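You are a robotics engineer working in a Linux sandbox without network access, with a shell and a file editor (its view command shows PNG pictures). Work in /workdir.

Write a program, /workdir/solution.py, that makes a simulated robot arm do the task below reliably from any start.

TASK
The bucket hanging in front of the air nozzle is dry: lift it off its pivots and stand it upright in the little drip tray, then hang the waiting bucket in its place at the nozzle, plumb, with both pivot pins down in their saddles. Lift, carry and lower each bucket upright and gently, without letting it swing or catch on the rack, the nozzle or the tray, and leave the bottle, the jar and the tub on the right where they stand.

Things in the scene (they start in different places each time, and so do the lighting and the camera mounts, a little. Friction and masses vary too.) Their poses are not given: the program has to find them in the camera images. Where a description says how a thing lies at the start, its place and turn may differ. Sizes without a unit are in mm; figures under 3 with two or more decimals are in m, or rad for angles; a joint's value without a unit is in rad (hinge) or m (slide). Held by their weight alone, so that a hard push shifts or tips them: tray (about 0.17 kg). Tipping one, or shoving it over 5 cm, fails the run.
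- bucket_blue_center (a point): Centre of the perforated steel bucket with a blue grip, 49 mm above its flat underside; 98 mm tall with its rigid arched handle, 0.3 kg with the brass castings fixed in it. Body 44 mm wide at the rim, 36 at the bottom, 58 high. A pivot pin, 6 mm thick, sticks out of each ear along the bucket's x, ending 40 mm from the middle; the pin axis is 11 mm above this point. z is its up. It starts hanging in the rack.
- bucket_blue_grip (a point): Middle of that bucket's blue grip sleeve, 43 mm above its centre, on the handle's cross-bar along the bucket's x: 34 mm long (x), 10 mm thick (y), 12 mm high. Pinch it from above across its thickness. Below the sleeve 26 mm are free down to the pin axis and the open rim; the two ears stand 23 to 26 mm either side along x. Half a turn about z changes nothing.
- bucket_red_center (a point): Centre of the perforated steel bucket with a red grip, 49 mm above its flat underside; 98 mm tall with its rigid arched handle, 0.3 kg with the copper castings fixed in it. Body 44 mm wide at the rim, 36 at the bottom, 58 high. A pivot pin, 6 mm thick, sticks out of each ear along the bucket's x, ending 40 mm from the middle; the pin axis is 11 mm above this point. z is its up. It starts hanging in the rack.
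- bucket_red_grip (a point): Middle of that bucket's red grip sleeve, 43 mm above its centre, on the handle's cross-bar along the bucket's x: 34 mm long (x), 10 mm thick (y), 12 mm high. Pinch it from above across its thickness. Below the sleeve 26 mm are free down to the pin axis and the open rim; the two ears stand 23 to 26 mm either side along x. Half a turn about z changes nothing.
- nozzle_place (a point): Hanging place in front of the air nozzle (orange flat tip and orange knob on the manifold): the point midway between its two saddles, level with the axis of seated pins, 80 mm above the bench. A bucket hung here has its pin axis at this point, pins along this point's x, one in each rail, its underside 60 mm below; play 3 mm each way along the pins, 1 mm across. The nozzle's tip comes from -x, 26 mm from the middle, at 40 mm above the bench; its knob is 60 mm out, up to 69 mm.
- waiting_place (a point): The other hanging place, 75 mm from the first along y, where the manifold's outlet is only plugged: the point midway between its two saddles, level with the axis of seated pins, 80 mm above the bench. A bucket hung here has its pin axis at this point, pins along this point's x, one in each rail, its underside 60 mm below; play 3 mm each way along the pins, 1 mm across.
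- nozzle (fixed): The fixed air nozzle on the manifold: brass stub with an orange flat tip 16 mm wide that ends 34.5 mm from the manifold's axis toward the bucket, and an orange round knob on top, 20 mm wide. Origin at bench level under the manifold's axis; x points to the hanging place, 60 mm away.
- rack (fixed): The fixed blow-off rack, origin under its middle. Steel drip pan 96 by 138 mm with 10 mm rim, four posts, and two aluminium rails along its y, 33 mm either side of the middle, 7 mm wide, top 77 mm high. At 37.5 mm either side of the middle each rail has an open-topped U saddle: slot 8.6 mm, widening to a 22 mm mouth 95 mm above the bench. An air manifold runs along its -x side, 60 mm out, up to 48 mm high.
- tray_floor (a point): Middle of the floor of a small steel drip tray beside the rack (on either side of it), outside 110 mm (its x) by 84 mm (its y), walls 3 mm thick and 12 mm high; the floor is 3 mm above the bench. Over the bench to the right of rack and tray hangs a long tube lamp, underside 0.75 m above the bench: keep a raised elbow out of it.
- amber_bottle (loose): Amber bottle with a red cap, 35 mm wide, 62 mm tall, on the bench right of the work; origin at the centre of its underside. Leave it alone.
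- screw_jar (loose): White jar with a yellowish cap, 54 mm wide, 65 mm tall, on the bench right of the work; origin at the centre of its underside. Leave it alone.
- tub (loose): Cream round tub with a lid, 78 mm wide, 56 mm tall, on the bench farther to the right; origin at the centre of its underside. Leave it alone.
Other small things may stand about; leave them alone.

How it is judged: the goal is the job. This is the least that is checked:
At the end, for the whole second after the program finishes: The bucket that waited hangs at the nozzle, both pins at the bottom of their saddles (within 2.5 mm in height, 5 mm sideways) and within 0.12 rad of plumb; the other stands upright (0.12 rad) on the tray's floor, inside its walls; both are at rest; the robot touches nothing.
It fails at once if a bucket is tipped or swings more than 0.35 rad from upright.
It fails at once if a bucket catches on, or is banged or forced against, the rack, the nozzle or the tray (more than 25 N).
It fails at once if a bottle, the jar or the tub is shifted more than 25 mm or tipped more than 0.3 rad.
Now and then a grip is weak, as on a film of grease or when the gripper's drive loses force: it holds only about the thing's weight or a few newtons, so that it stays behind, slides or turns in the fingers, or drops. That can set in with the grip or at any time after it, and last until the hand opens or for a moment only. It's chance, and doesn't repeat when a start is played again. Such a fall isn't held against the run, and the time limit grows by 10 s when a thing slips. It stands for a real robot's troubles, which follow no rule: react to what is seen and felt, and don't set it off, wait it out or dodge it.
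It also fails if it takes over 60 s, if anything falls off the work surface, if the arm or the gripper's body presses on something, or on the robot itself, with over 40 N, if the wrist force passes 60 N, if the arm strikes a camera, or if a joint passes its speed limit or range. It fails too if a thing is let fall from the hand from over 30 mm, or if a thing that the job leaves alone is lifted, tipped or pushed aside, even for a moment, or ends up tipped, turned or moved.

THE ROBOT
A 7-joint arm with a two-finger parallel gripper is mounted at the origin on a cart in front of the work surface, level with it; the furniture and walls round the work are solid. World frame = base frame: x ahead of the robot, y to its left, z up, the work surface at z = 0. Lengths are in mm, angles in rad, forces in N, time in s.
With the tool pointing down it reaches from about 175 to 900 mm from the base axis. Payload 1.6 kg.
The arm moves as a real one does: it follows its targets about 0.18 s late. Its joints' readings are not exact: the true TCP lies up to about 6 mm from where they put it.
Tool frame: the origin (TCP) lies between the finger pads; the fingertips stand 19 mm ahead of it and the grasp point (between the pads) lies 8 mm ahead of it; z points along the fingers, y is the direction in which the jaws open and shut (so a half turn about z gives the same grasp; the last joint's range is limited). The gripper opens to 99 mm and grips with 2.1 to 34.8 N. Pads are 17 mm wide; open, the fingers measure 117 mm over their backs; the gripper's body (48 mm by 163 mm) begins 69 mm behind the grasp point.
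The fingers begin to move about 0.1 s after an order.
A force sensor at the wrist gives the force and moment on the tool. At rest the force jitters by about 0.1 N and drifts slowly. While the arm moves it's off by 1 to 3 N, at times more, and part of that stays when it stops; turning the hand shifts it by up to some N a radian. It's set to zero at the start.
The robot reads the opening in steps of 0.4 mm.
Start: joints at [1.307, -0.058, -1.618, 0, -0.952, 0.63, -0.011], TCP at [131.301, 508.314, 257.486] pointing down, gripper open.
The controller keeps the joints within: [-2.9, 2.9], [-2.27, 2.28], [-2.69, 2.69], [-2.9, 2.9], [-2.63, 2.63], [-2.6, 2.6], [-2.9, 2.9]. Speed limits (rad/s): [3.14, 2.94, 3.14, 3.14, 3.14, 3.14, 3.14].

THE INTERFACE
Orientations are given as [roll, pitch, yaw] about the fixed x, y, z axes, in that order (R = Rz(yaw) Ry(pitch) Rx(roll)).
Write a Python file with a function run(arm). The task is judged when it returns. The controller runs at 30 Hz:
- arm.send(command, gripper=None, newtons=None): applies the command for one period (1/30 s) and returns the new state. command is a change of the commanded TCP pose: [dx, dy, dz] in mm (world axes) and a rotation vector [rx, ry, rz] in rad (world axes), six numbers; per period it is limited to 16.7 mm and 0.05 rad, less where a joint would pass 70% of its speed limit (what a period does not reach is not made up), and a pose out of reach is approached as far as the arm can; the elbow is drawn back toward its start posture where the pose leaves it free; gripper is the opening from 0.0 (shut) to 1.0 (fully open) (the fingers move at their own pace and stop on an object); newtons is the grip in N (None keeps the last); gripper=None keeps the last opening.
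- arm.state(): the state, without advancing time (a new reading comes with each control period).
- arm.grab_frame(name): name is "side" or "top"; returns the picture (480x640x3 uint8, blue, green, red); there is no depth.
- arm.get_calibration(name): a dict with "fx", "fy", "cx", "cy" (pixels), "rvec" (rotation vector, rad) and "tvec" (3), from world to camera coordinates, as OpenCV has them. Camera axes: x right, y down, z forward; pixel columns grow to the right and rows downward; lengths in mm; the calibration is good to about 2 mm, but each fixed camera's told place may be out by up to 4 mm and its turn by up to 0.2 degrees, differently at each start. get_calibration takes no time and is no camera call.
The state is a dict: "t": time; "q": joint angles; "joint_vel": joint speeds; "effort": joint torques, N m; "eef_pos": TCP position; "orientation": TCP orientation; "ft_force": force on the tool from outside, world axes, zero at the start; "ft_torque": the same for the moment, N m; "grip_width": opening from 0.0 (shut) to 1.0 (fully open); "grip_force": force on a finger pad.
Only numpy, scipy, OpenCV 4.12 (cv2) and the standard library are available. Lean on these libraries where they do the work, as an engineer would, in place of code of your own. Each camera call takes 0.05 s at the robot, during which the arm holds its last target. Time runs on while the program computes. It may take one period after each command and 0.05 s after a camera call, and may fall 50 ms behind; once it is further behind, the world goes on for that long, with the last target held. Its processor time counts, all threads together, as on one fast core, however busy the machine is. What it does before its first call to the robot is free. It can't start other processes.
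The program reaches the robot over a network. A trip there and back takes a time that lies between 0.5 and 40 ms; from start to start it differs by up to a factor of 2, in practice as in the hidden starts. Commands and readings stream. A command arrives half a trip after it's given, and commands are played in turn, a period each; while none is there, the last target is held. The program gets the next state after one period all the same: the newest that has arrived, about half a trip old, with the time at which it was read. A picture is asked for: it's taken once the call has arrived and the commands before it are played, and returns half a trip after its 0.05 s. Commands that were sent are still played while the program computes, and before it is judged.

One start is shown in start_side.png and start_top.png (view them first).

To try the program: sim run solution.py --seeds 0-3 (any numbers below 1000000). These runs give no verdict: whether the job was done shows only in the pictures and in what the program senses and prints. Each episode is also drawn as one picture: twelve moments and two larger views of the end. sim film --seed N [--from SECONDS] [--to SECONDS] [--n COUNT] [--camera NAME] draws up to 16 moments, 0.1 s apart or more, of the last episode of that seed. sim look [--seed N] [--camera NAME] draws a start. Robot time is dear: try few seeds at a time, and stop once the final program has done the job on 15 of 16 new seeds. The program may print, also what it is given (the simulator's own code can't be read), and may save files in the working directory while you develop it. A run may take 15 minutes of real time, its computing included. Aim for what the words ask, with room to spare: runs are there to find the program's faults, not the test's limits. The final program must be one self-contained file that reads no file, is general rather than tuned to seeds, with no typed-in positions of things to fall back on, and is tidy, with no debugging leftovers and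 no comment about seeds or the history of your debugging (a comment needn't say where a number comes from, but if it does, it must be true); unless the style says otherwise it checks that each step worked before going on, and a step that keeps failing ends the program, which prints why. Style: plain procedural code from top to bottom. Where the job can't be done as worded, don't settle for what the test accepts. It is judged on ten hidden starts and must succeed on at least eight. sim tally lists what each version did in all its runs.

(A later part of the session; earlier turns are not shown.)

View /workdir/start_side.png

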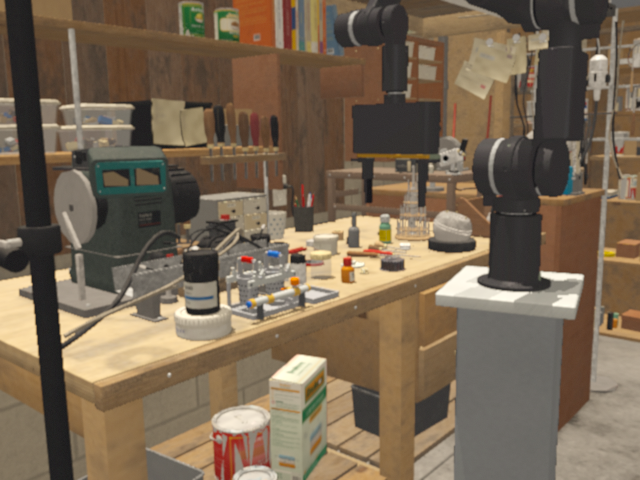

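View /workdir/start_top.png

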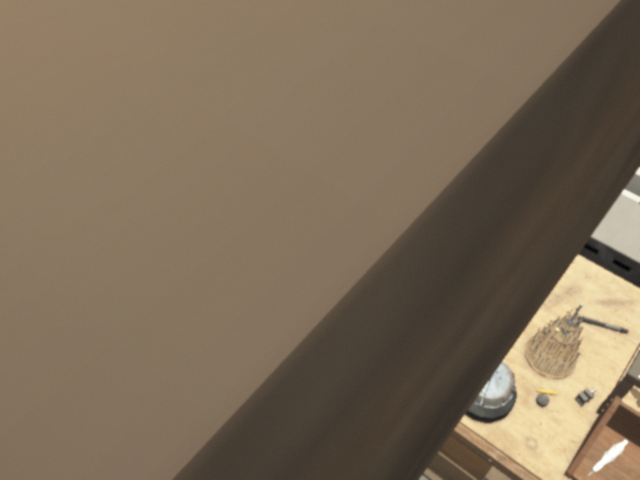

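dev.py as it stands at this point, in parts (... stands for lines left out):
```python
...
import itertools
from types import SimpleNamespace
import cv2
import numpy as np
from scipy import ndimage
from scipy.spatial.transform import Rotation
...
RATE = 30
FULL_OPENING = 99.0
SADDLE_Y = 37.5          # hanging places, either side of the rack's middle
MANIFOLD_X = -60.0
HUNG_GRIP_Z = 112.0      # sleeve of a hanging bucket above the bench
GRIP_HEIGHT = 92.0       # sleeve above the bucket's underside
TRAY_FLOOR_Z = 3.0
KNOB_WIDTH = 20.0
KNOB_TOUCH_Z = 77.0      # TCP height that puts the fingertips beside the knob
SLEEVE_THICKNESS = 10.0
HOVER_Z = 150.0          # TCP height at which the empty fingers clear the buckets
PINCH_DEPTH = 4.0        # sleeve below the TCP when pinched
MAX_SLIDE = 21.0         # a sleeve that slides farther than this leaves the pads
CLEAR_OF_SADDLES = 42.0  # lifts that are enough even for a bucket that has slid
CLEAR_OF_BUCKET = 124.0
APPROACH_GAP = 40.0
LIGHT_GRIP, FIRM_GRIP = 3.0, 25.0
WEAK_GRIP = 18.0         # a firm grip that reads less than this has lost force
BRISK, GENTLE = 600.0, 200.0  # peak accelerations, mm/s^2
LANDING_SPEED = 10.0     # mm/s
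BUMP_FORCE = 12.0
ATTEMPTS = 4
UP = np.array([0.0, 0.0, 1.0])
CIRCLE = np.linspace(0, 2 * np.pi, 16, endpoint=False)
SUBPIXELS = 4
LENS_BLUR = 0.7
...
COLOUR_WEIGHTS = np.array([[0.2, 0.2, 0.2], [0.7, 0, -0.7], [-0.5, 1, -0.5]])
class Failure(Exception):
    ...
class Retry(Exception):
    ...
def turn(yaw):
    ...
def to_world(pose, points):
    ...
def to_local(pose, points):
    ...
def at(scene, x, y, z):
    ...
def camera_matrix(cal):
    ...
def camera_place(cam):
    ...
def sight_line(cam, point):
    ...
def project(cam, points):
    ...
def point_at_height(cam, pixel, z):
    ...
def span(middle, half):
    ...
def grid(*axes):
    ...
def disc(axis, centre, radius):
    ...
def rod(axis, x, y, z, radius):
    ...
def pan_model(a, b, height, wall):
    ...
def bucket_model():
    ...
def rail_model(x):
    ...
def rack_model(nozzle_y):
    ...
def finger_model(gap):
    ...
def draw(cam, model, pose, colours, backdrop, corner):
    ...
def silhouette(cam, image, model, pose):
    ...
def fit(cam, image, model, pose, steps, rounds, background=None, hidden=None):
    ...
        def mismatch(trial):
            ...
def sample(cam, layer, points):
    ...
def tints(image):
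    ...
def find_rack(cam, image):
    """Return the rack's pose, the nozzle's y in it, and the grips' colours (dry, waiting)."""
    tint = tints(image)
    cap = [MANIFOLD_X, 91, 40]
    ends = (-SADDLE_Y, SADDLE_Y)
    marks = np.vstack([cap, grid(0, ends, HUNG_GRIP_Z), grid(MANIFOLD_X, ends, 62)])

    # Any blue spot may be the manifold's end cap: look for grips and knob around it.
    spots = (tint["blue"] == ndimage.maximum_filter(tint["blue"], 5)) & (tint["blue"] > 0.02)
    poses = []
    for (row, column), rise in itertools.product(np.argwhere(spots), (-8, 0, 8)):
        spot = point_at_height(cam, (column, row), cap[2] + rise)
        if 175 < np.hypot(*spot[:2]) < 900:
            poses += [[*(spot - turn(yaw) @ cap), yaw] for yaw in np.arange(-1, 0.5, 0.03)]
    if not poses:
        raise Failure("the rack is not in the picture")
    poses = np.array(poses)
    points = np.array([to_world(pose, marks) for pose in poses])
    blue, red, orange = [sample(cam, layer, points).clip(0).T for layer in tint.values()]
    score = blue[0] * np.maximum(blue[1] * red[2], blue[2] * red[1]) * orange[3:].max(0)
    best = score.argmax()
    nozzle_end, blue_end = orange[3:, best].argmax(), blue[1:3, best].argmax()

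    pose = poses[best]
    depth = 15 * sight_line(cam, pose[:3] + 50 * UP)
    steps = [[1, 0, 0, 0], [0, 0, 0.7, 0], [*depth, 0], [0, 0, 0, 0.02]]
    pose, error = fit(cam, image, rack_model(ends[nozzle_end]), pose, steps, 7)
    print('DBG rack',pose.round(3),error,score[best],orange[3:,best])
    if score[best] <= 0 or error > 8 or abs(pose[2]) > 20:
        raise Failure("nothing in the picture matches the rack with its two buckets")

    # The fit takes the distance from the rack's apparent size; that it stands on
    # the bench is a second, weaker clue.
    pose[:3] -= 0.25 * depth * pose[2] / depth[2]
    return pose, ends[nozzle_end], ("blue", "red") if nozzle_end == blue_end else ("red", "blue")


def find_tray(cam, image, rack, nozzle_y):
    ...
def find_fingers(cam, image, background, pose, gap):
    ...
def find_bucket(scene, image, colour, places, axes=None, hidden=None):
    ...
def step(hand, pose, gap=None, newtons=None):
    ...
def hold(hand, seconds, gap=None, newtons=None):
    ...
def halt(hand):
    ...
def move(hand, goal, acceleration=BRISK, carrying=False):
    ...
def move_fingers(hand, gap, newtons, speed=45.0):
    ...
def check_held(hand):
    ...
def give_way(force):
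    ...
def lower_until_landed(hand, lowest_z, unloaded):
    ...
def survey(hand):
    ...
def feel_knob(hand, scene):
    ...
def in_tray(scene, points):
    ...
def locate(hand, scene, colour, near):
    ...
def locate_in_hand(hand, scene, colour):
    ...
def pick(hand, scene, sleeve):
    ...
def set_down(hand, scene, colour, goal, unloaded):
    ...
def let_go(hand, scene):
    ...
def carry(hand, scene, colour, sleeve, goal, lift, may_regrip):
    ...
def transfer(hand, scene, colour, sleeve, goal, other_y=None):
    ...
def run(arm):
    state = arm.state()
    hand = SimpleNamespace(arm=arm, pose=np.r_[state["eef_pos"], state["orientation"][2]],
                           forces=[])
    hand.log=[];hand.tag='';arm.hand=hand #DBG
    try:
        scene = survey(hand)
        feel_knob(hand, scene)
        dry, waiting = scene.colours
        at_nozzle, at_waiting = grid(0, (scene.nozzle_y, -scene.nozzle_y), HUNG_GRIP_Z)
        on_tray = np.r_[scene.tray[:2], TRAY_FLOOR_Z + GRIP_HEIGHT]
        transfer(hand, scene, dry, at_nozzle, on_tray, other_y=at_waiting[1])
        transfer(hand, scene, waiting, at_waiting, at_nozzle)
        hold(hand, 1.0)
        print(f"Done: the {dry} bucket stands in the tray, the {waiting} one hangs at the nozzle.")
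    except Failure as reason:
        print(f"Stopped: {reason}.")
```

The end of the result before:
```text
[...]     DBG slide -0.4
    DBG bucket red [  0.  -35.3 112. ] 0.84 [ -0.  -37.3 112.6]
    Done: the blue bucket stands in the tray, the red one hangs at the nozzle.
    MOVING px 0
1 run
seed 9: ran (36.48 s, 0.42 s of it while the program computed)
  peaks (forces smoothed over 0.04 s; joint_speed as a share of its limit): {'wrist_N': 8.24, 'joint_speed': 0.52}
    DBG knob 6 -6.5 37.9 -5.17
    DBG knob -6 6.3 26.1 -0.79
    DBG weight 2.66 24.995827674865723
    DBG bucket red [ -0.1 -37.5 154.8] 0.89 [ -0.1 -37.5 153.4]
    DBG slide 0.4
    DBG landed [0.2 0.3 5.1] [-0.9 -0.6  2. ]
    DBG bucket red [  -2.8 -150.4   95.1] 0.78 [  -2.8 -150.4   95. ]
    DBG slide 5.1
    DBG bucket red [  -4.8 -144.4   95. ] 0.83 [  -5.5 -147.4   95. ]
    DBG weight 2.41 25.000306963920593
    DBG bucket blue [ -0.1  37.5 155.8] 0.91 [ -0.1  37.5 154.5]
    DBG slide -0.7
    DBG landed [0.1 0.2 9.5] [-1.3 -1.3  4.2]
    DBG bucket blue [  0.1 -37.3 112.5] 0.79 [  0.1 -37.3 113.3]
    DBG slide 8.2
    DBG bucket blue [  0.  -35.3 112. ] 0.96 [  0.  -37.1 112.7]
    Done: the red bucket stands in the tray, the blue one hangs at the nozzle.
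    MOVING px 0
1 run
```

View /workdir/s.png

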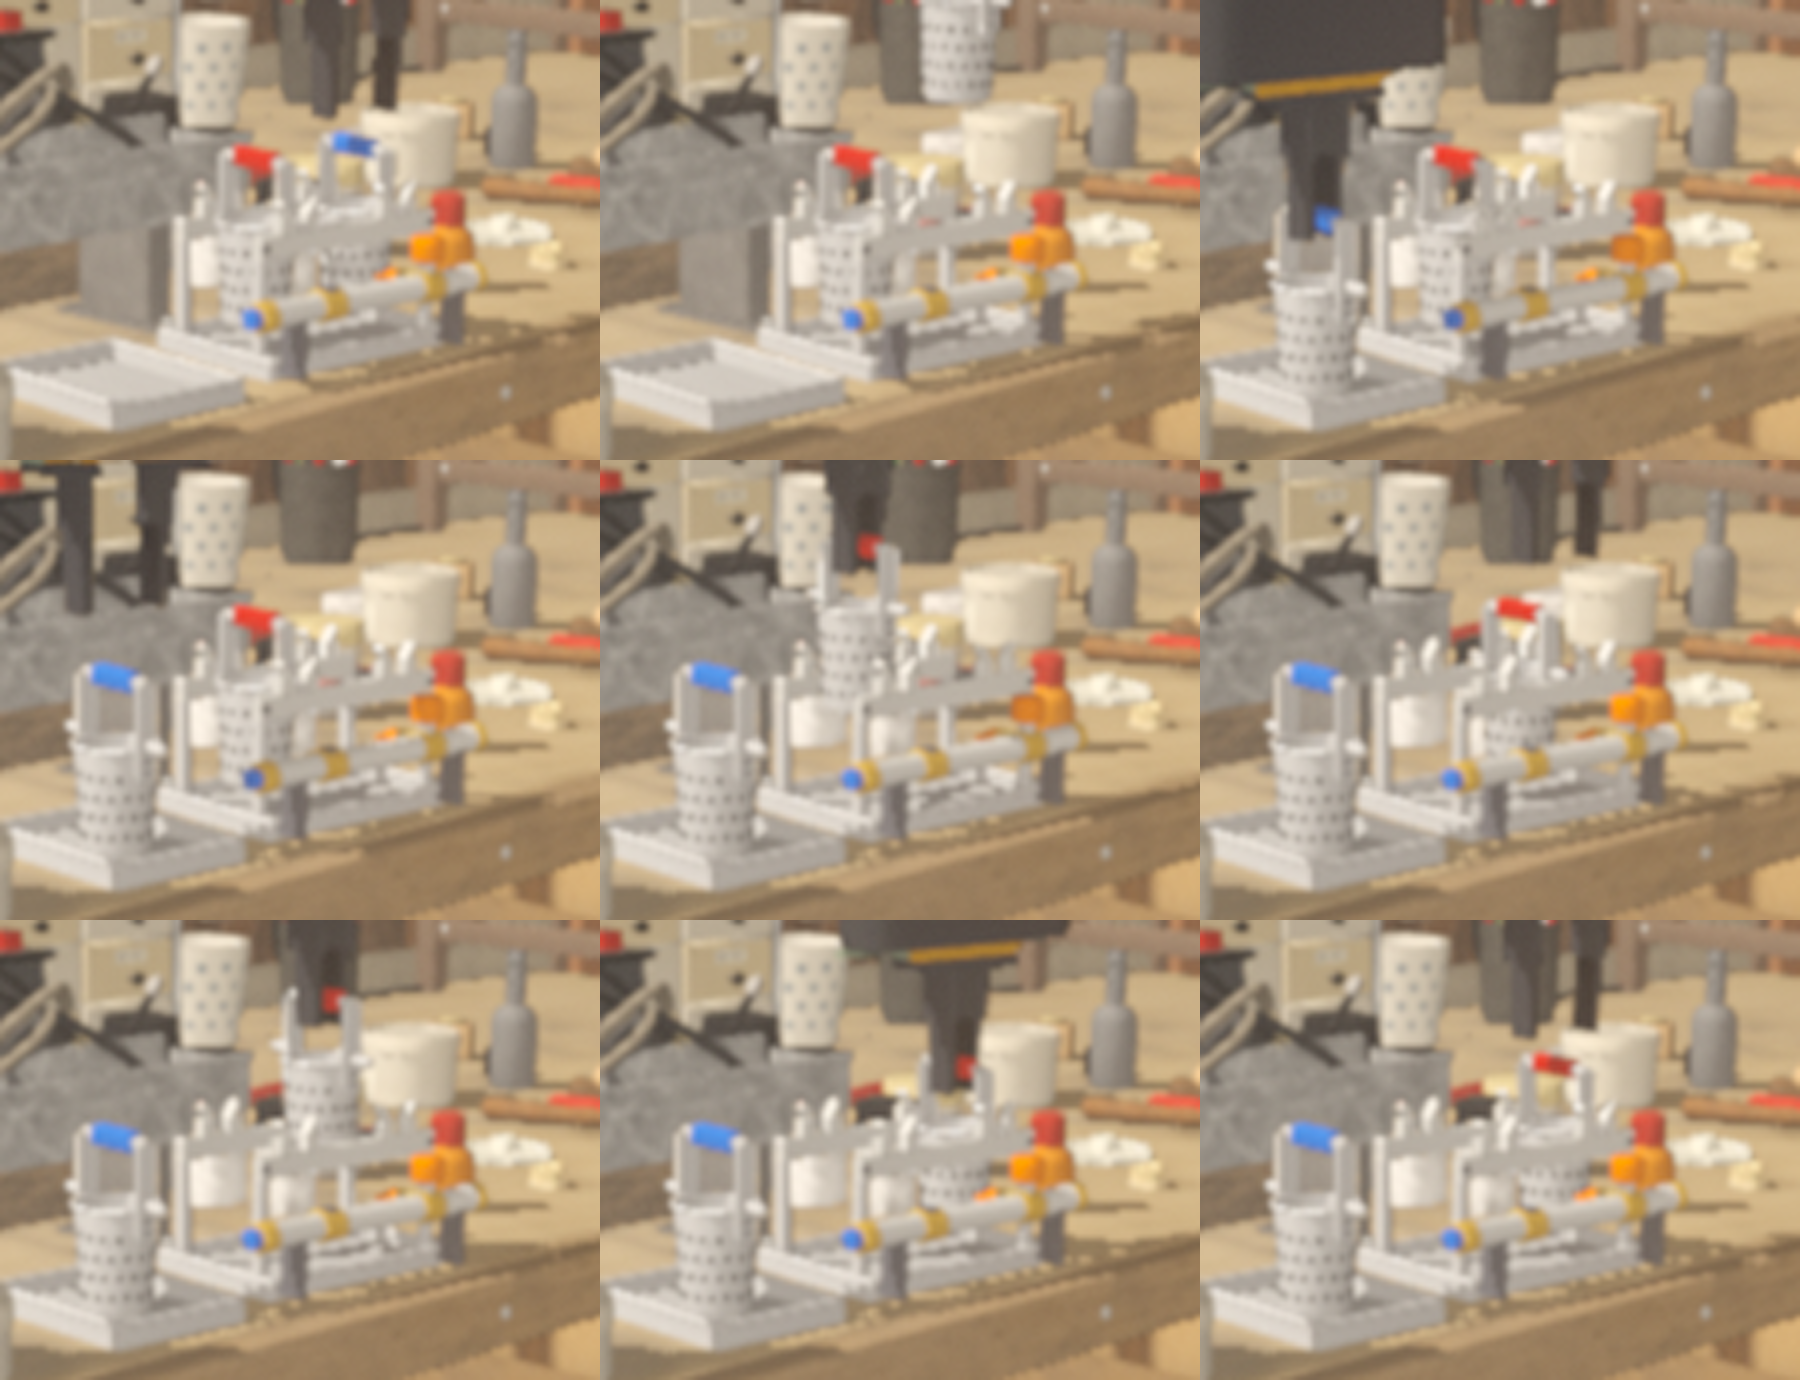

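```bash
cd /workdir; sed -i 's/pose\[:3\] -= 0.25 \* depth/pose[:3] -= 0.2 * depth/; s/        hold(hand, 1.0)/        hold(hand, 0.5)/' dev.py; grep -v -e DBG -e '#PLAY' dev.py > solution.py; python3 -m pyflakes solution.py; awk 'length>100' solution.py; sed -n '1,55p;318,$p' solution.py; sim run solution.py --seeds 100-107
```

```text
            pose = pose - np.linalg.lstsq((slopes * weight).T, error * weight, rcond=None)[0] @ steps
        there = in_tray(scene, sleeve) if in_tray(scene, goal) else np.linalg.norm(sleeve - goal) < 3
"""Stand the dry bucket in the drip tray and hang the waiting one at the nozzle.

Only the side camera sees the work, from far off and at a shallow angle. The
rack and the tray are found by fitting drawn models to its picture. The fingers,
seen in the same way, tie the picture to the arm across the line of sight, and
a light touch on the nozzle's knob gives the distance along it.

A pose is [x, y, z, yaw]; lengths are in mm, forces in N.
"""
import itertools
from types import SimpleNamespace

import cv2
import numpy as np
from scipy import ndimage
from scipy.spatial.transform import Rotation

cv2.setNumThreads(1)

RATE = 30
FULL_OPENING = 99.0
SADDLE_Y = 37.5          # hanging places, either side of the rack's middle
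MANIFOLD_X = -60.0
HUNG_GRIP_Z = 112.0      # sleeve of a hanging bucket above the bench
GRIP_HEIGHT = 92.0       # sleeve above the bucket's underside
TRAY_FLOOR_Z = 3.0
KNOB_WIDTH = 20.0
KNOB_TOUCH_Z = 77.0      # TCP height that puts the fingertips beside the knob
SLEEVE_THICKNESS = 10.0

HOVER_Z = 150.0          # TCP height at which the empty fingers clear the buckets
PINCH_DEPTH = 4.0        # sleeve below the TCP when pinched
MAX_SLIDE = 21.0         # a sleeve that slides farther than this leaves the pads
CLEAR_OF_SADDLES = 42.0  # lifts that are enough even for a bucket that has slid
CLEAR_OF_BUCKET = 124.0
APPROACH_GAP = 40.0
LIGHT_GRIP, FIRM_GRIP = 3.0, 25.0
WEAK_GRIP = 18.0         # a firm grip that reads less than this has lost force
BRISK, GENTLE = 600.0, 200.0  # peak accelerations, mm/s^2
LANDING_SPEED = 10.0     # mm/s
BUMP_FORCE = 12.0
ATTEMPTS = 4

UP = np.array([0.0, 0.0, 1.0])
CIRCLE = np.linspace(0, 2 * np.pi, 16, endpoint=False)
SUBPIXELS = 4
LENS_BLUR = 0.7
# Brightness counts less than hue in a fit, as shadows are not modelled.
COLOUR_WEIGHTS = np.array([[0.2, 0.2, 0.2], [0.7, 0, -0.7], [-0.5, 1, -0.5]])


class Failure(Exception):
    """A step did not work and the job cannot go on."""


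        raise Failure("the tray is not to be seen beside the rack")
    return np.r_[to_local(rack, pose[:3]), pose[3] - rack[3]]


def find_fingers(cam, image, background, pose, gap):
    """Return how far from `pose` the fingers appear, across the line of sight."""
    model = finger_model(gap)
    sideways = np.cross(sight_line(cam, pose[:3]), UP)
    inside = silhouette(cam, image, model, pose)
    left, top, width, height = cv2.boundingRect(np.uint8(inside))
    template = np.float32(inside[top:top + height + 4, left - 4:left + width + 4])
    reach = 10
    window = np.s_[top - reach:top + height + 4 + reach, left - 4 - reach:left + width + 4 + reach]
    darker = np.float32(1 - (image[window].mean(2) + 10) / (background[window].mean(2) + 10))
    match = cv2.matchTemplate(darker.clip(0, 0.6), template, cv2.TM_CCOEFF_NORMED)
    _, likeness, _, best = cv2.minMaxLoc(match)
    if likeness < 0.4:
        raise Failure("the fingers are not to be seen above the rack")
    axes = np.array([sideways, UP])
    pixels_per_mm = project(cam, pose[:3] + axes) - project(cam, pose[:3])
    steps = np.c_[axes, [0, 0]]
    start = pose + np.linalg.solve(pixels_per_mm.T, np.subtract(best, reach)) @ steps
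    unmodelled = np.zeros_like(inside)
    unmodelled[:int(project(cam, start[:3] + 30 * UP)[1])] = True
    seen, _ = fit(cam, image, model, start, steps, 4, background, unmodelled)
    return (seen - pose)[:3]


def find_bucket(scene, image, colour, places, axes=None, hidden=None):
    """Return the sleeve's position in the rack's frame, or None if it is not seen.

    It is sought at `places` and refined along the rack's `axes`: by default y and z
    for a bucket on the rails, x and y for one that stands.
    """
    cam, rack = scene.cam, scene.rack
    steel, full = scene.tint_range[colour]
    tint = (tints(image)[colour] - steel) / (full - steel)
    if hidden is not None:
        tint[hidden] = 0
    sleeve = grid(np.linspace(-12, 12, 9), 0, 0)
    along = sample(cam, tint, to_world(rack, places[:, None] + sleeve)).clip(0)
    best = (along ** 2).sum(1).argmax()
    if along[best].max() < 0.3:
        return None
    if axes is None:
        axes = [1, 2] if places[best, 2] == HUNG_GRIP_Z else [0, 1]
    steps = np.c_[turn(rack[3]).T[axes], np.zeros(len(axes))]
    bias = -0.7 * UP  # with the hand above it, a bucket is seen slightly low
    pose, _ = fit(cam, image, bucket_model(), at(scene, *(places[best] + bias)), steps, 3,
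                  hidden=hidden)
    return to_local(rack, pose[:3]) - bias


# ------------------------------------------------------------------ motion

def step(hand, pose, gap=None, newtons=None):
    """Command a pose for one period."""
    change = pose - hand.pose
    opening = None if gap is None else gap / FULL_OPENING
    state = hand.arm.send([*change[:3], 0, 0, change[3]], opening, newtons)
    hand.pose = np.array(pose, float)
    hand.position = np.array(state["eef_pos"])
    hand.gap = state["grip_width"] * FULL_OPENING
    hand.squeeze = state["grip_force"]
    hand.forces.append(np.array(state["ft_force"]))


def hold(hand, seconds, gap=None, newtons=None):
    """Stay put; return the force at the end."""
    for _ in range(round(seconds * RATE)):
        step(hand, hand.pose, gap, newtons)
    return np.mean(hand.forces[-4:], 0)


def halt(hand):
    """Take back the part of the command that the arm has not followed yet."""
    step(hand, np.r_[hand.position, hand.pose[3]])


def move(hand, goal, acceleration=BRISK, carrying=False):
    """Go smoothly along a straight line, watching for bumps and for a lost bucket."""
    start, change = hand.pose, goal - hand.pose
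    seconds = max(0.3, np.sqrt(5.8 * np.linalg.norm(change[:3]) / acceleration),
                  1.5 * abs(change[3]))
    before = np.mean(hand.forces[-4:], 0)
    for t in np.linspace(0, 1, round(seconds * RATE) + 1)[1:]:
        step(hand, start + change * (10 * t ** 3 - 15 * t ** 4 + 6 * t ** 5))
        if carrying:
            check_held(hand)
        if np.linalg.norm(np.median(hand.forces[-3:], 0) - before) > BUMP_FORCE:
            halt(hand)
            raise Failure("the hand met something on its way")


def move_fingers(hand, gap, newtons, speed=45.0):
    for between in np.linspace(hand.gap, gap, int(abs(gap - hand.gap) / speed * RATE) + 2)[1:]:
        step(hand, hand.pose, between, newtons)


def check_held(hand):
    if hand.gap < SLEEVE_THICKNESS / 2:
        raise Retry("it slipped out of the fingers")


def give_way(force):
    """A small sideways step that eases a sideways force."""
    size = np.linalg.norm(force[:2]) + 1e-9
    return np.r_[force[:2] / size * np.clip(0.04 * (size - 1), 0, 0.25), 0, 0]


def lower_until_landed(hand, lowest_z, unloaded):
    """Creep down until something bears the bucket; `unloaded` is the empty hand's force."""
    hanging = hold(hand, 0.3)
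    while hand.pose[2] > lowest_z:
        force = np.mean(hand.forces[-2:], 0)
        if force[2] > max(unloaded[2], hanging[2] + 2.5):
            break
        step(hand, hand.pose + give_way(force - hanging) - [0, 0, LANDING_SPEED / RATE, 0])
        check_held(hand)
    halt(hand)
    hold(hand, 0.3)


# ----------------------------------------------------------------- the job

def survey(hand):
    """Find the rack and the tray, and shift the camera so that it agrees with the arm."""
    cam = camera_matrix(hand.arm.get_calibration("side"))
    image = hand.arm.grab_frame("side")
    rack, nozzle_y, colours = find_rack(cam, image)
    tint = tints(image)
    steel = silhouette(cam, image, rack_model(nozzle_y), rack)
    sleeves = to_world(rack, grid(0, (nozzle_y, -nozzle_y), HUNG_GRIP_Z))
    scene = SimpleNamespace(
        cam=cam, rack=rack, nozzle_y=nozzle_y, colours=colours,
        tray=find_tray(cam, image, rack, nozzle_y),
        tint_range={c: (np.median(tint[c][steel]), sample(cam, tint[c], sleeves)[i])
                    for i, c in enumerate(colours)})

    hold(hand, 0.15)
    move(hand, at(scene, MANIFOLD_X, nozzle_y, HOVER_Z + 10))
    offsets = []
    for gap in (90, 75, 60):
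        hold(hand, 0.45, gap)
        view = hand.arm.grab_frame("side")
        offsets.append(find_fingers(cam, view, image, np.r_[hand.position, rack[3]], hand.gap))
    offset = np.median(offsets, 0)
    if np.median(np.linalg.norm(offsets - offset, axis=1)) > 2:
        raise Failure("the sightings of the fingers disagree")
    cam[:, 3] += cam[:, :3] @ offset
    rack[:3] -= offset
    return scene


def feel_knob(hand, scene):
    """Touch the knob with each finger in turn; slide the rack along the line of sight to suit."""
    across = turn(scene.rack[3])[:, 1]
    ray = sight_line(scene.cam, scene.rack[:3] + 60 * UP)
    move(hand, at(scene, MANIFOLD_X, scene.nozzle_y, KNOB_TOUCH_Z), GENTLE)
    previous_side = 0
    for lean in (6, -6, 6, -6):
        move(hand, at(scene, MANIFOLD_X, scene.nozzle_y + lean, KNOB_TOUCH_Z))
        free = hold(hand, 0.2)
        move_fingers(hand, KNOB_WIDTH - 8, LIGHT_GRIP, 70)
        push = (hold(hand, 0.3) - free) @ across
        if hand.gap < KNOB_WIDTH - 6:
            raise Failure("the nozzle's knob is not between the fingers")
        side = np.sign(push)
        felt = to_local(scene.rack, hand.position)[1] + side * (hand.gap - KNOB_WIDTH) / 2
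        error = felt - scene.nozzle_y
        agreed = side == -previous_side and abs(error) < 1.5
        scene.rack[:3] += ray / (ray @ across) * (error / 2 if agreed else error)
        previous_side = side
        hold(hand, 0.3, 50)
        if agreed:
            move(hand, at(scene, MANIFOLD_X, scene.nozzle_y, HOVER_Z))
            return
    raise Failure("the touches on the nozzle's knob disagree")


def in_tray(scene, points):
    """Whether a bucket standing under these points is wholly inside the tray's walls."""
    return np.all(np.abs(to_local(scene.tray, points)[..., :2]) < [34, 21], axis=-1)


def locate(hand, scene, colour, near):
    """Find a free, upright bucket near a place: on the rails, in the tray or on the bench."""
    ys = near[1] + np.arange(-44, 45, 2)
    hanging = grid(0, ys[np.abs(ys) < 66], HUNG_GRIP_Z)
    standing = grid(near[0] + np.arange(-20, 21, 2), ys[np.abs(ys) > 80], GRIP_HEIGHT)
    standing[in_tray(scene, standing), 2] += TRAY_FLOOR_Z
    image = hand.arm.grab_frame("side")
    sleeve = find_bucket(scene, image, colour, np.vstack([hanging, standing]))
    if sleeve is None:
        raise Failure(f"the {colour} bucket is not to be seen upright where it left the hand")
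    return sleeve


def locate_in_hand(hand, scene, colour):
    """Return the heights above the bench of the TCP and of the held sleeve (NaN if unseen)."""
    tcp = to_local(scene.rack, hand.position)
    image = hand.arm.grab_frame("side")
    near_finger = silhouette(scene.cam, image, finger_model(hand.gap)[2:], at(scene, *tcp))
    places = tcp - grid(0, 0, np.arange(-4, PINCH_DEPTH + MAX_SLIDE))
    sleeve = find_bucket(scene, image, colour, places, [2], near_finger)
    return tcp[2], np.nan if sleeve is None else sleeve[2]


def pick(hand, scene, sleeve):
    """Pinch the sleeve and take the bucket's weight; return the empty hand's force."""
    x, y, z = sleeve + PINCH_DEPTH * UP
    step(hand, hand.pose, APPROACH_GAP)
    move(hand, at(scene, x, y, HOVER_Z))
    move(hand, at(scene, x, y, z), GENTLE)
    unloaded = hold(hand, 0.3)
    move_fingers(hand, SLEEVE_THICKNESS + 8, LIGHT_GRIP, 90)
    move_fingers(hand, 0, LIGHT_GRIP, 35)
    for newtons in np.linspace(LIGHT_GRIP, FIRM_GRIP, 12):
        step(hand, hand.pose + give_way(hand.forces[-1] - unloaded), 0, newtons)
    if abs(hand.gap - SLEEVE_THICKNESS) > 3:
        raise Retry("the fingers did not close on its sleeve")
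    pinched = hand.pose
    move(hand, pinched + [0, 0, 4, 0], GENTLE, carrying=True)
    weight = (unloaded - hold(hand, 0.4))[2]
    if weight < 1.6 or hand.squeeze < WEAK_GRIP:
        move(hand, pinched, GENTLE)
        raise Retry("the grip was too weak to lift it")
    return unloaded


def set_down(hand, scene, colour, goal, unloaded):
    """Lower the bucket until its sleeve is at `goal`; if it lands too high, try just beside."""
    for shift in (0, 2.5, -2.5):
        x, y, z = goal + [shift, 0, PINCH_DEPTH]
        above = at(scene, x, y, z + MAX_SLIDE + 2)
        move(hand, above, carrying=True)
        lower_until_landed(hand, at(scene, x, y, z - 6)[2], unloaded)

        # An early landing is right if the bucket has slid down in the fingers.
        tcp_z, sleeve_z = locate_in_hand(hand, scene, colour)
        if tcp_z < z + 2 or sleeve_z < goal[2] + 2.5:
            return
        move(hand, above, GENTLE, carrying=True)
    raise Failure(f"the {colour} bucket keeps landing too high")


def let_go(hand, scene):
    hold(hand, 0.15, newtons=LIGHT_GRIP)
    move_fingers(hand, SLEEVE_THICKNESS + 6, LIGHT_GRIP, 25)
    hold(hand, 0.25, APPROACH_GAP)
    x, y, z = to_local(scene.rack, hand.pose[:3])
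    move(hand, at(scene, x, y, max(z, HOVER_Z)))
    hold(hand, 0.3)


def carry(hand, scene, colour, sleeve, goal, lift, may_regrip):
    """Pick the bucket up, raise it by `lift` over hanging height and set it down at `goal`."""
    unloaded = pick(hand, scene, sleeve)
    height = HUNG_GRIP_Z + PINCH_DEPTH + lift
    move(hand, at(scene, sleeve[0], sleeve[1], height), GENTLE, carrying=True)
    hold(hand, 0.25)
    check_held(hand)
    tcp_z, sleeve_z = locate_in_hand(hand, scene, colour)
    if may_regrip and (tcp_z - sleeve_z > PINCH_DEPTH + 3.5 or hand.squeeze < WEAK_GRIP):
        set_down(hand, scene, colour, sleeve, unloaded)
        raise Retry("it was loose in the fingers and has been put back")
    move(hand, at(scene, sleeve[0], goal[1], height), carrying=True)
    set_down(hand, scene, colour, goal, unloaded)


def transfer(hand, scene, colour, sleeve, goal, other_y=None):
    """Bring a bucket from `sleeve` to `goal`, over the one hanging at `other_y` if need be."""
    for attempt in range(ATTEMPTS):
        blocked = other_y is not None and (sleeve[1] - other_y) * (goal[1] - other_y) < 0
        lift = CLEAR_OF_BUCKET if blocked else CLEAR_OF_SADDLES
        try:
            carry(hand, scene, colour, sleeve, goal, lift, may_regrip=attempt == 0)
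        except Retry as reason:
            print(f"{colour} bucket: {reason}")
        left_at = to_local(scene.rack, hand.position)
        let_go(hand, scene)
        sleeve = locate(hand, scene, colour, left_at)
        there = in_tray(scene, sleeve) if in_tray(scene, goal) else np.linalg.norm(sleeve - goal) < 3
        # A bucket lost far from the goal may be leaning on something, however it looks.
        if there and np.all(np.abs(left_at - goal) < [25, 8, 50]):
            return
        if abs(abs(sleeve[1]) - SADDLE_Y) < 8:
            sleeve = np.array([0, np.copysign(SADDLE_Y, sleeve[1]), HUNG_GRIP_Z])
        print(f"{colour} bucket: not in place yet")
    raise Failure(f"the {colour} bucket is not in place after {ATTEMPTS} attempts")


def run(arm):
    state = arm.state()
    hand = SimpleNamespace(arm=arm, pose=np.r_[state["eef_pos"], state["orientation"][2]],
                           forces=[])
    try:
        scene = survey(hand)
        feel_knob(hand, scene)
        dry, waiting = scene.colours
        at_nozzle, at_waiting = grid(0, (scene.nozzle_y, -scene.nozzle_y), HUNG_GRIP_Z)
        on_tray = np.r_[scene.tray[:2], TRAY_FLOOR_Z + GRIP_HEIGHT]
        transfer(hand, scene, dry, at_nozzle, on_tray, other_y=at_waiting[1])
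        transfer(hand, scene, waiting, at_waiting, at_nozzle)
        hold(hand, 0.5)
        print(f"Done: the {dry} bucket stands in the tray, the {waiting} one hangs at the nozzle.")
    except Failure as reason:
        print(f"Stopped: {reason}.")
seed 100: ran (36.69 s, 0.38 s of it while the program computed)
  peaks (forces smoothed over 0.04 s; joint_speed as a share of its limit): {'wrist_N': 10.03, 'joint_speed': 0.55}
  printed:
    Done: the blue bucket stands in the tray, the red one hangs at the nozzle.
seed 101: ran (36.95 s, 0.41 s of it while the program computed)
  peaks (forces smoothed over 0.04 s; joint_speed as a share of its limit): {'wrist_N': 9.65, 'joint_speed': 0.55}
  printed:
    Done: the blue bucket stands in the tray, the red one hangs at the nozzle.
seed 102: ran (39.96 s, 0.47 s of it while the program computed)
  peaks (forces smoothed over 0.04 s; joint_speed as a share of its limit): {'wrist_N': 7.13, 'joint_speed': 0.59}
  printed:
    Done: the red bucket stands in the tray, the blue one hangs at the nozzle.
seed 103: ran (38.33 s, 0.46 s of it while the program computed)
  peaks (forces smoothed over 0.04 s; joint_speed as a share of its limit): {'wrist_N': 8.16, 'joint_speed': 0.51}
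  printed:
    Done: the blue bucket stands in the tray, the red one hangs at the nozzle.
seed 104: ran (36.88 s, 0.41 s of it while the program computed)
  peaks (forces smoothed over 0.04 s; joint_speed as a share of its limit): {'wrist_N': 6.96, 'joint_speed': 0.56}
  printed:
    Done: the blue bucket stands in the tray, the red one hangs at the nozzle.
seed 105: ran (38.07 s, 0.51 s of it while the program computed)
  peaks (forces smoothed over 0.04 s; joint_speed as a share of its limit): {'wrist_N': 6.91, 'joint_speed': 0.54}
  printed:
    Done: the blue bucket stands in the tray, the red one hangs at the nozzle.
seed 106: ran (38.64 s, 0.45 s of it while the program computed)
  peaks (forces smoothed over 0.04 s; joint_speed as a share of its limit): {'wrist_N': 8.12, 'joint_speed': 0.52}
  printed:
    Done: the blue bucket stands in the tray, the red one hangs at the nozzle.
seed 107: ran (37.01 s, 0.47 s of it while the program computed)
  peaks (forces smoothed over 0.04 s; joint_speed as a share of its limit): {'wrist_N': 7.1, 'joint_speed': 0.55}
  printed:
    Done: the red bucket stands in the tray, the blue one hangs at the nozzle.
seed 100 drawn, picture: /workdir/pics/film_47_100.png
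seed 101 drawn, picture: /workdir/pics/film_47_101.png
seed 102 drawn, picture: /workdir/pics/film_47_102.png
seed 103 drawn, picture: /workdir/pics/film_47_103.png
seed 104 drawn, picture: /workdir/pics/film_47_104.png
seed 105 drawn, picture: /workdir/pics/film_47_105.png
seed 106 drawn, picture: /workdir/pics/film_47_106.png
seed 107 drawn, picture: /workdir/pics/film_47_107.png
8 run
```

```bash
cd /workdir; sim run solution.py --seeds 108-115 | grep -v -e drawn -e printed; sim tally | tail -30; python3 - <<'E'
import cv2,glob,lib
S=[]
for s in range(100,116):
    im=cv2.imread(sorted(glob.glob(f'pics/film_*_{s}.png'))[-1])
    t=cv2.resize(im[870:990,790:960],None,fx=3,fy=3,interpolation=cv2.INTER_CUBIC);t=cv2.convertScaleAbs(t,alpha=1.5)
    cv2.putText(t,str(s),(5,20),0,.7,(0,255,255),2);S.append(t)
cv2.imwrite('s.png',lib.grid(S,4))
E
```

View /workdir/s.png

View /workdir/pics/film_47_102.png

```text
seed 108: ran (36.78 s, 0.48 s of it while the program computed)
  peaks (forces smoothed over 0.04 s; joint_speed as a share of its limit): {'wrist_N': 6.99, 'joint_speed': 0.56}
    Done: the red bucket stands in the tray, the blue one hangs at the nozzle.
seed 109: ran (38.11 s, 0.48 s of it while the program computed)
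  peaks (forces smoothed over 0.04 s; joint_speed as a share of its limit): {'wrist_N': 8.37, 'joint_speed': 0.51}
    Done: the red bucket stands in the tray, the blue one hangs at the nozzle.
seed 110: ran (38.42 s, 0.52 s of it while the program computed)
  peaks (forces smoothed over 0.04 s; joint_speed as a share of its limit): {'wrist_N': 7.38, 'joint_speed': 0.51}
    Done: the blue bucket stands in the tray, the red one hangs at the nozzle.
seed 111: ran (40.07 s, 0.49 s of it while the program computed)
  peaks (forces smoothed over 0.04 s; joint_speed as a share of its limit): {'wrist_N': 7.06, 'joint_speed': 0.54}
    Done: the blue bucket stands in the tray, the red one hangs at the nozzle.
seed 112: ran (44.3 s, 0.41 s of it while the program computed)
  peaks (forces smoothed over 0.04 s; joint_speed as a share of its limit): {'wrist_N': 7.06, 'joint_speed': 0.56}
    red bucket: the grip was too weak to lift it
    red bucket: not in place yet
    Done: the red bucket stands in the tray, the blue one hangs at the nozzle.
seed 113: ran (51.88 s, 0.47 s of it while the program computed)
  peaks (forces smoothed over 0.04 s; joint_speed as a share of its limit): {'wrist_N': 7.46, 'joint_speed': 0.59}
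    red bucket: the grip was too weak to lift it
    red bucket: not in place yet
    red bucket: the grip was too weak to lift it
    red bucket: not in place yet
    Done: the red bucket stands in the tray, the blue one hangs at the nozzle.
seed 114: ran (37.03 s, 0.48 s of it while the program computed)
  peaks (forces smoothed over 0.04 s; joint_speed as a share of its limit): {'wrist_N': 7.0, 'joint_speed': 0.52}
    Done: the blue bucket stands in the tray, the red one hangs at the nozzle.
seed 115: ran (36.72 s, 0.36 s of it while the program computed)
  peaks (forces smoothed over 0.04 s; joint_speed as a share of its limit): {'wrist_N': 9.57, 'joint_speed': 0.54}
    Done: the blue bucket stands in the tray, the red one hangs at the nozzle.
8 run
version 1, probe.py: 4 runs, on seeds 0-3; peak wrist force 0 N, highest fall 0 mm, largest shift of a thing to be left alone 0 mm
version 2, probe.py: 20 runs, on seeds 0-19; peak wrist force 0 N, highest fall 0 mm, largest shift of a thing to be left alone 0 mm
version 3, p2.py: 1 runs, on seeds 1; peak wrist force 0 N, highest fall 0 mm, largest shift of a thing to be left alone 0 mm
version 4, p3.py: 1 runs, on seeds 1; peak wrist force 7 N, highest fall 0 mm, largest shift of a thing to be left alone 0 mm
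version 5, t_dev.py: 2 runs, on seeds 1-2; peak wrist force 8 N, highest fall 0 mm, largest shift of a thing to be left alone 0 mm
version 6, t_dev.py: 6 runs, on seeds 3-8; peak wrist force 9 N, highest fall 0 mm, largest shift of a thing to be left alone 0 mm
version 7, t_dev.py: 1 runs, on seeds 10; peak wrist force 7 N, highest fall 0 mm, largest shift of a thing to be left alone 0 mm
version 8, t_dev.py: 1 runs, on seeds 3; peak wrist force 8 N, highest fall 14 mm, largest shift of a thing to be left alone 0 mm
version 9, t_dev.py: 1 runs, on seeds 1; peak wrist force 7 N, highest fall 44 mm, largest shift of a thing to be left alone 0 mm
version 10, t_dev.py: 1 runs, on seeds 11; peak wrist force 7 N, highest fall 24 mm, largest shift of a thing to be left alone 0 mm
version 11, t_dev.py: 1 runs, on seeds 9; peak wrist force 8 N, highest fall 0 mm, largest shift of a thing to be left alone 0 mm
version 12, solution.py as it stands: 16 runs, on seeds 100-115; peak wrist force 10 N, highest fall 0 mm, largest shift of a thing to be left alone 0 mm
```

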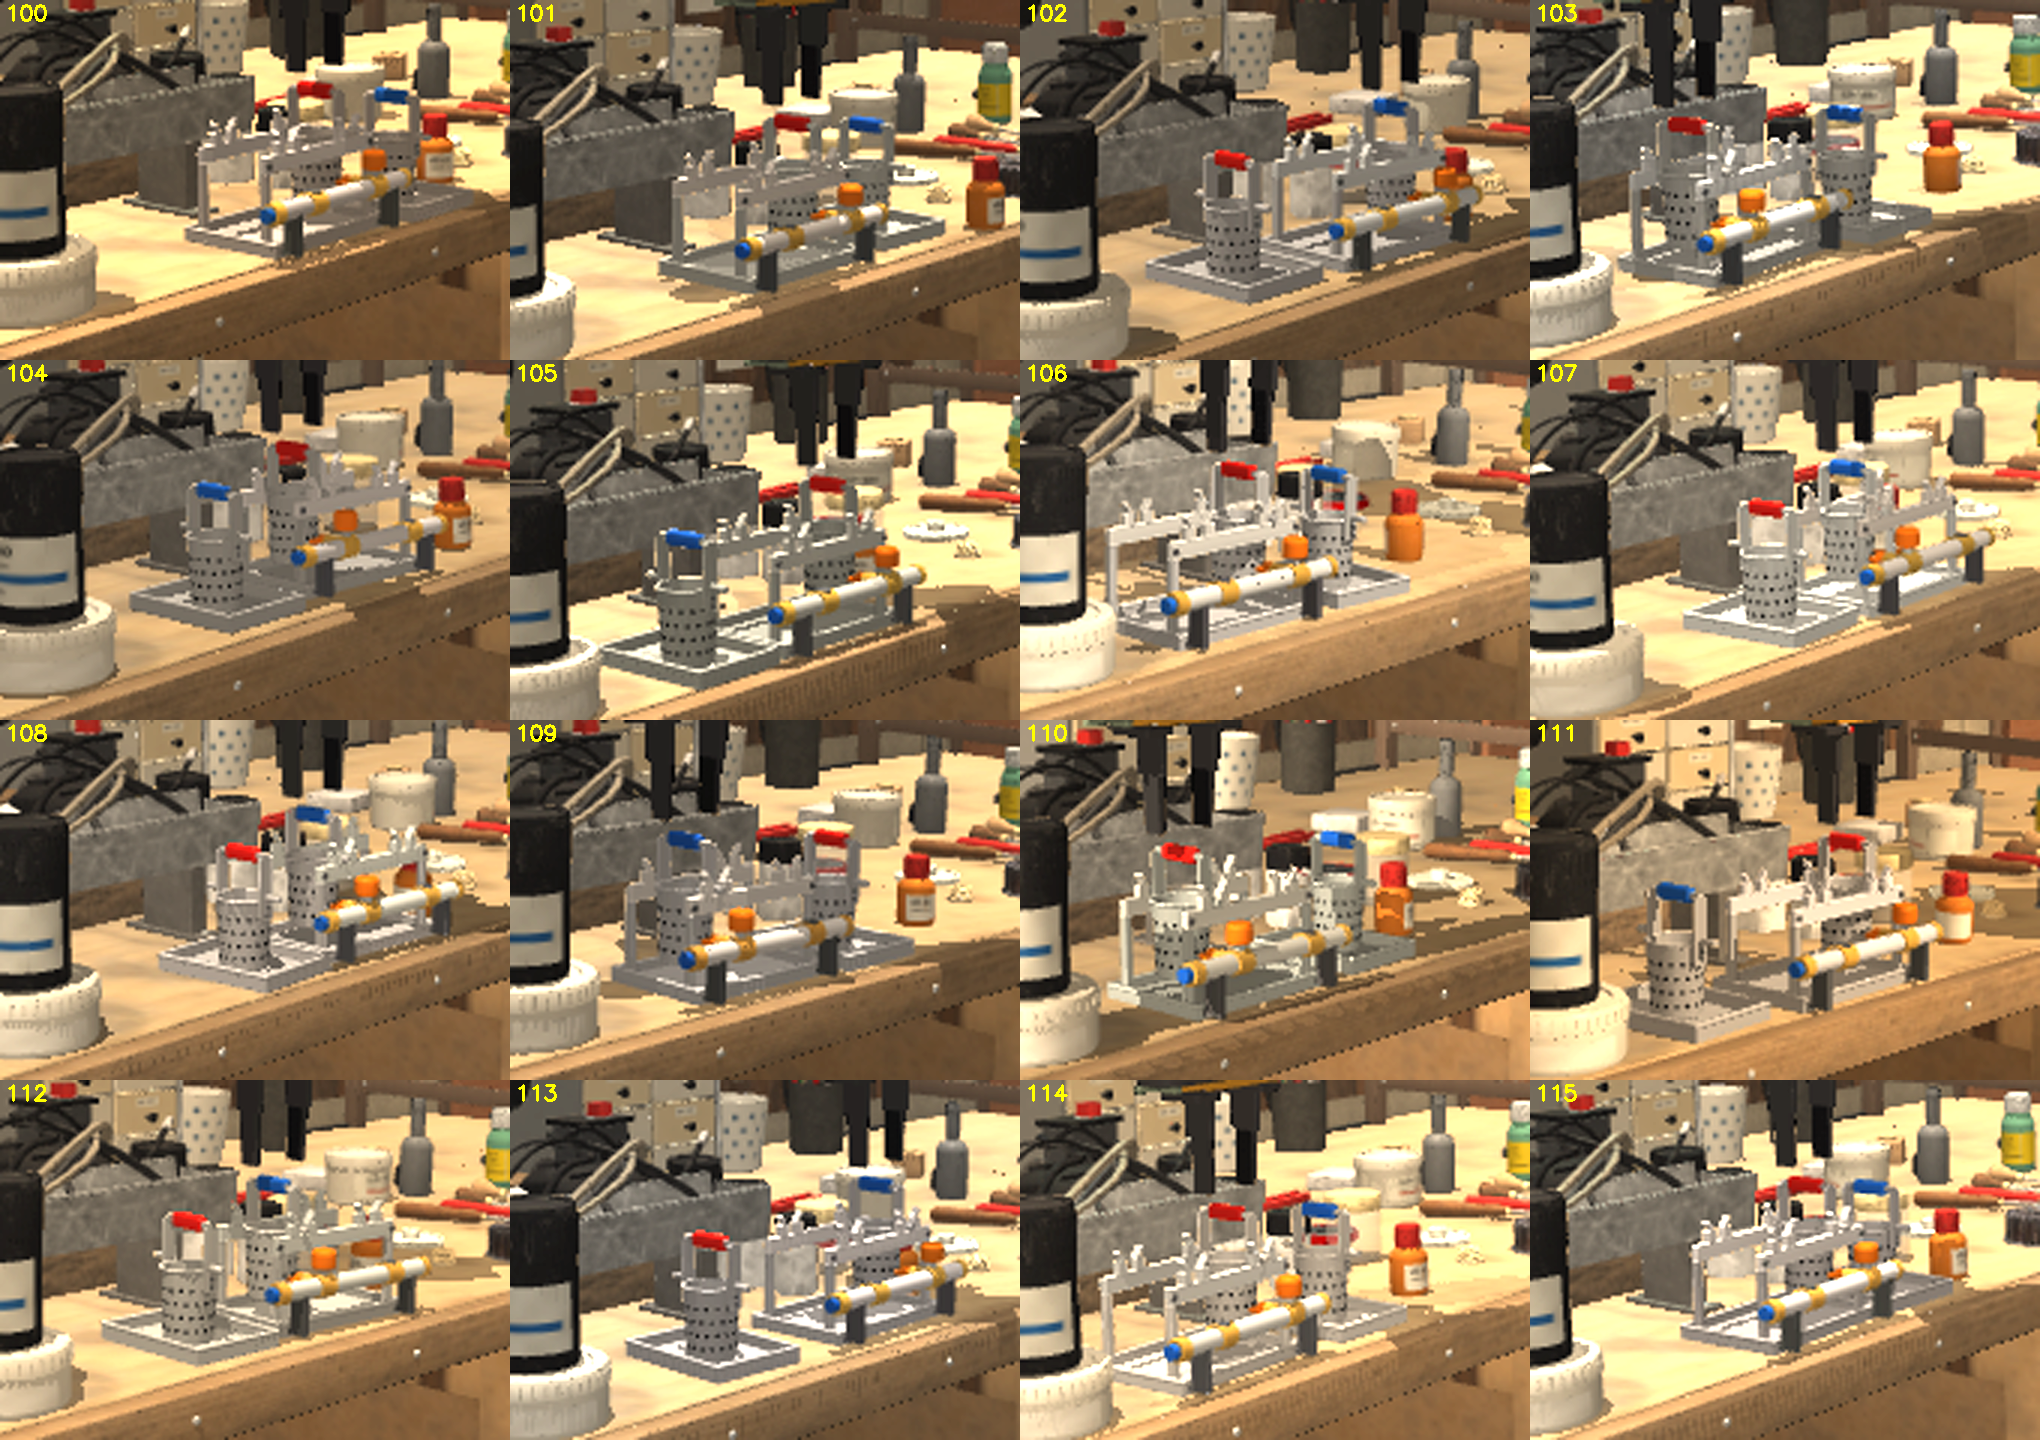

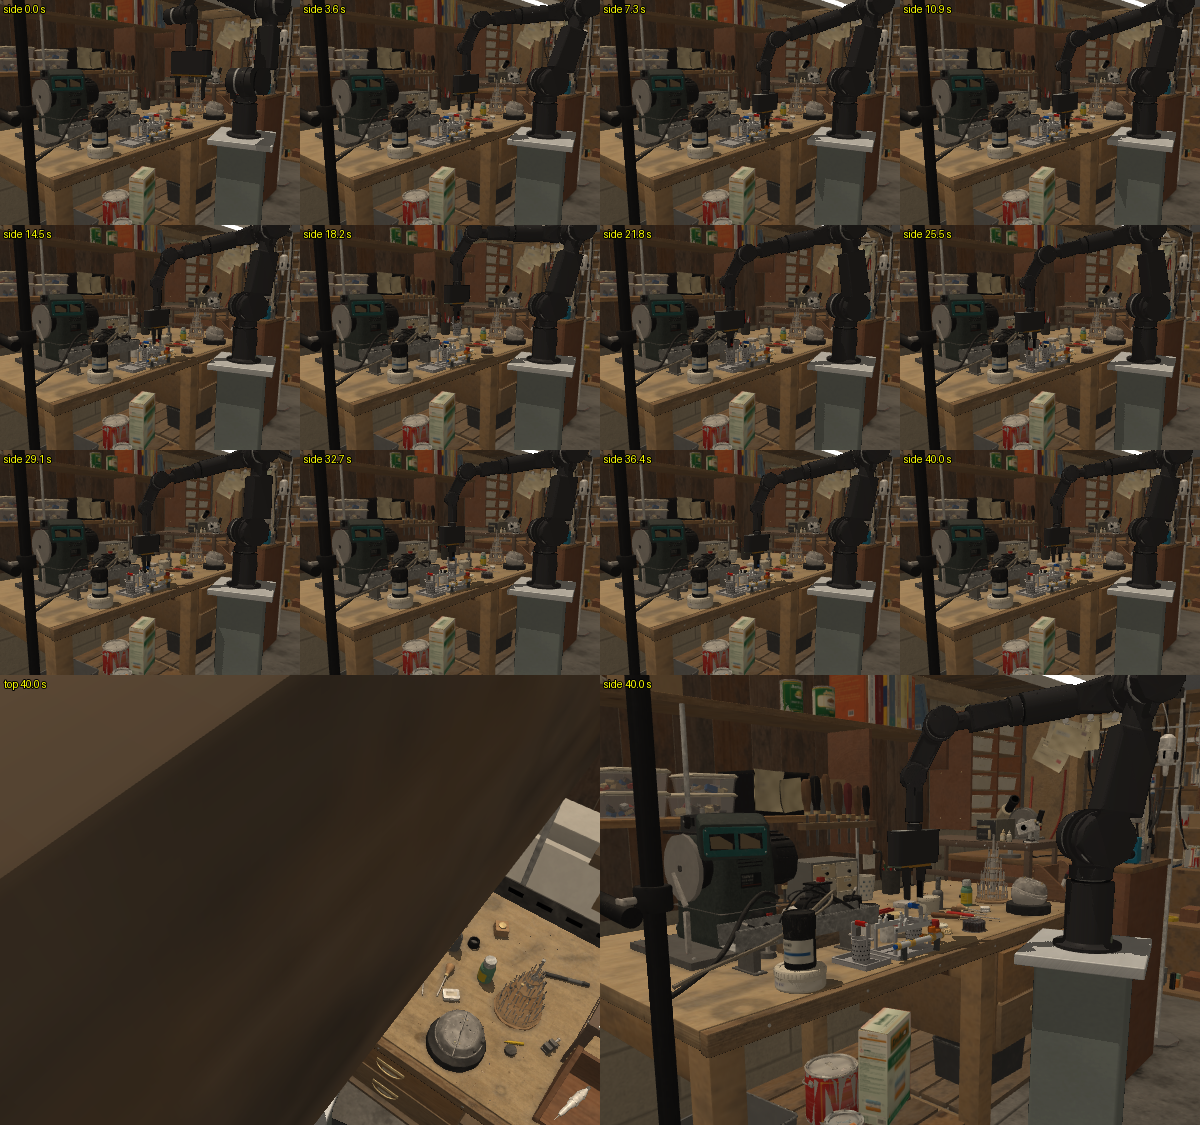

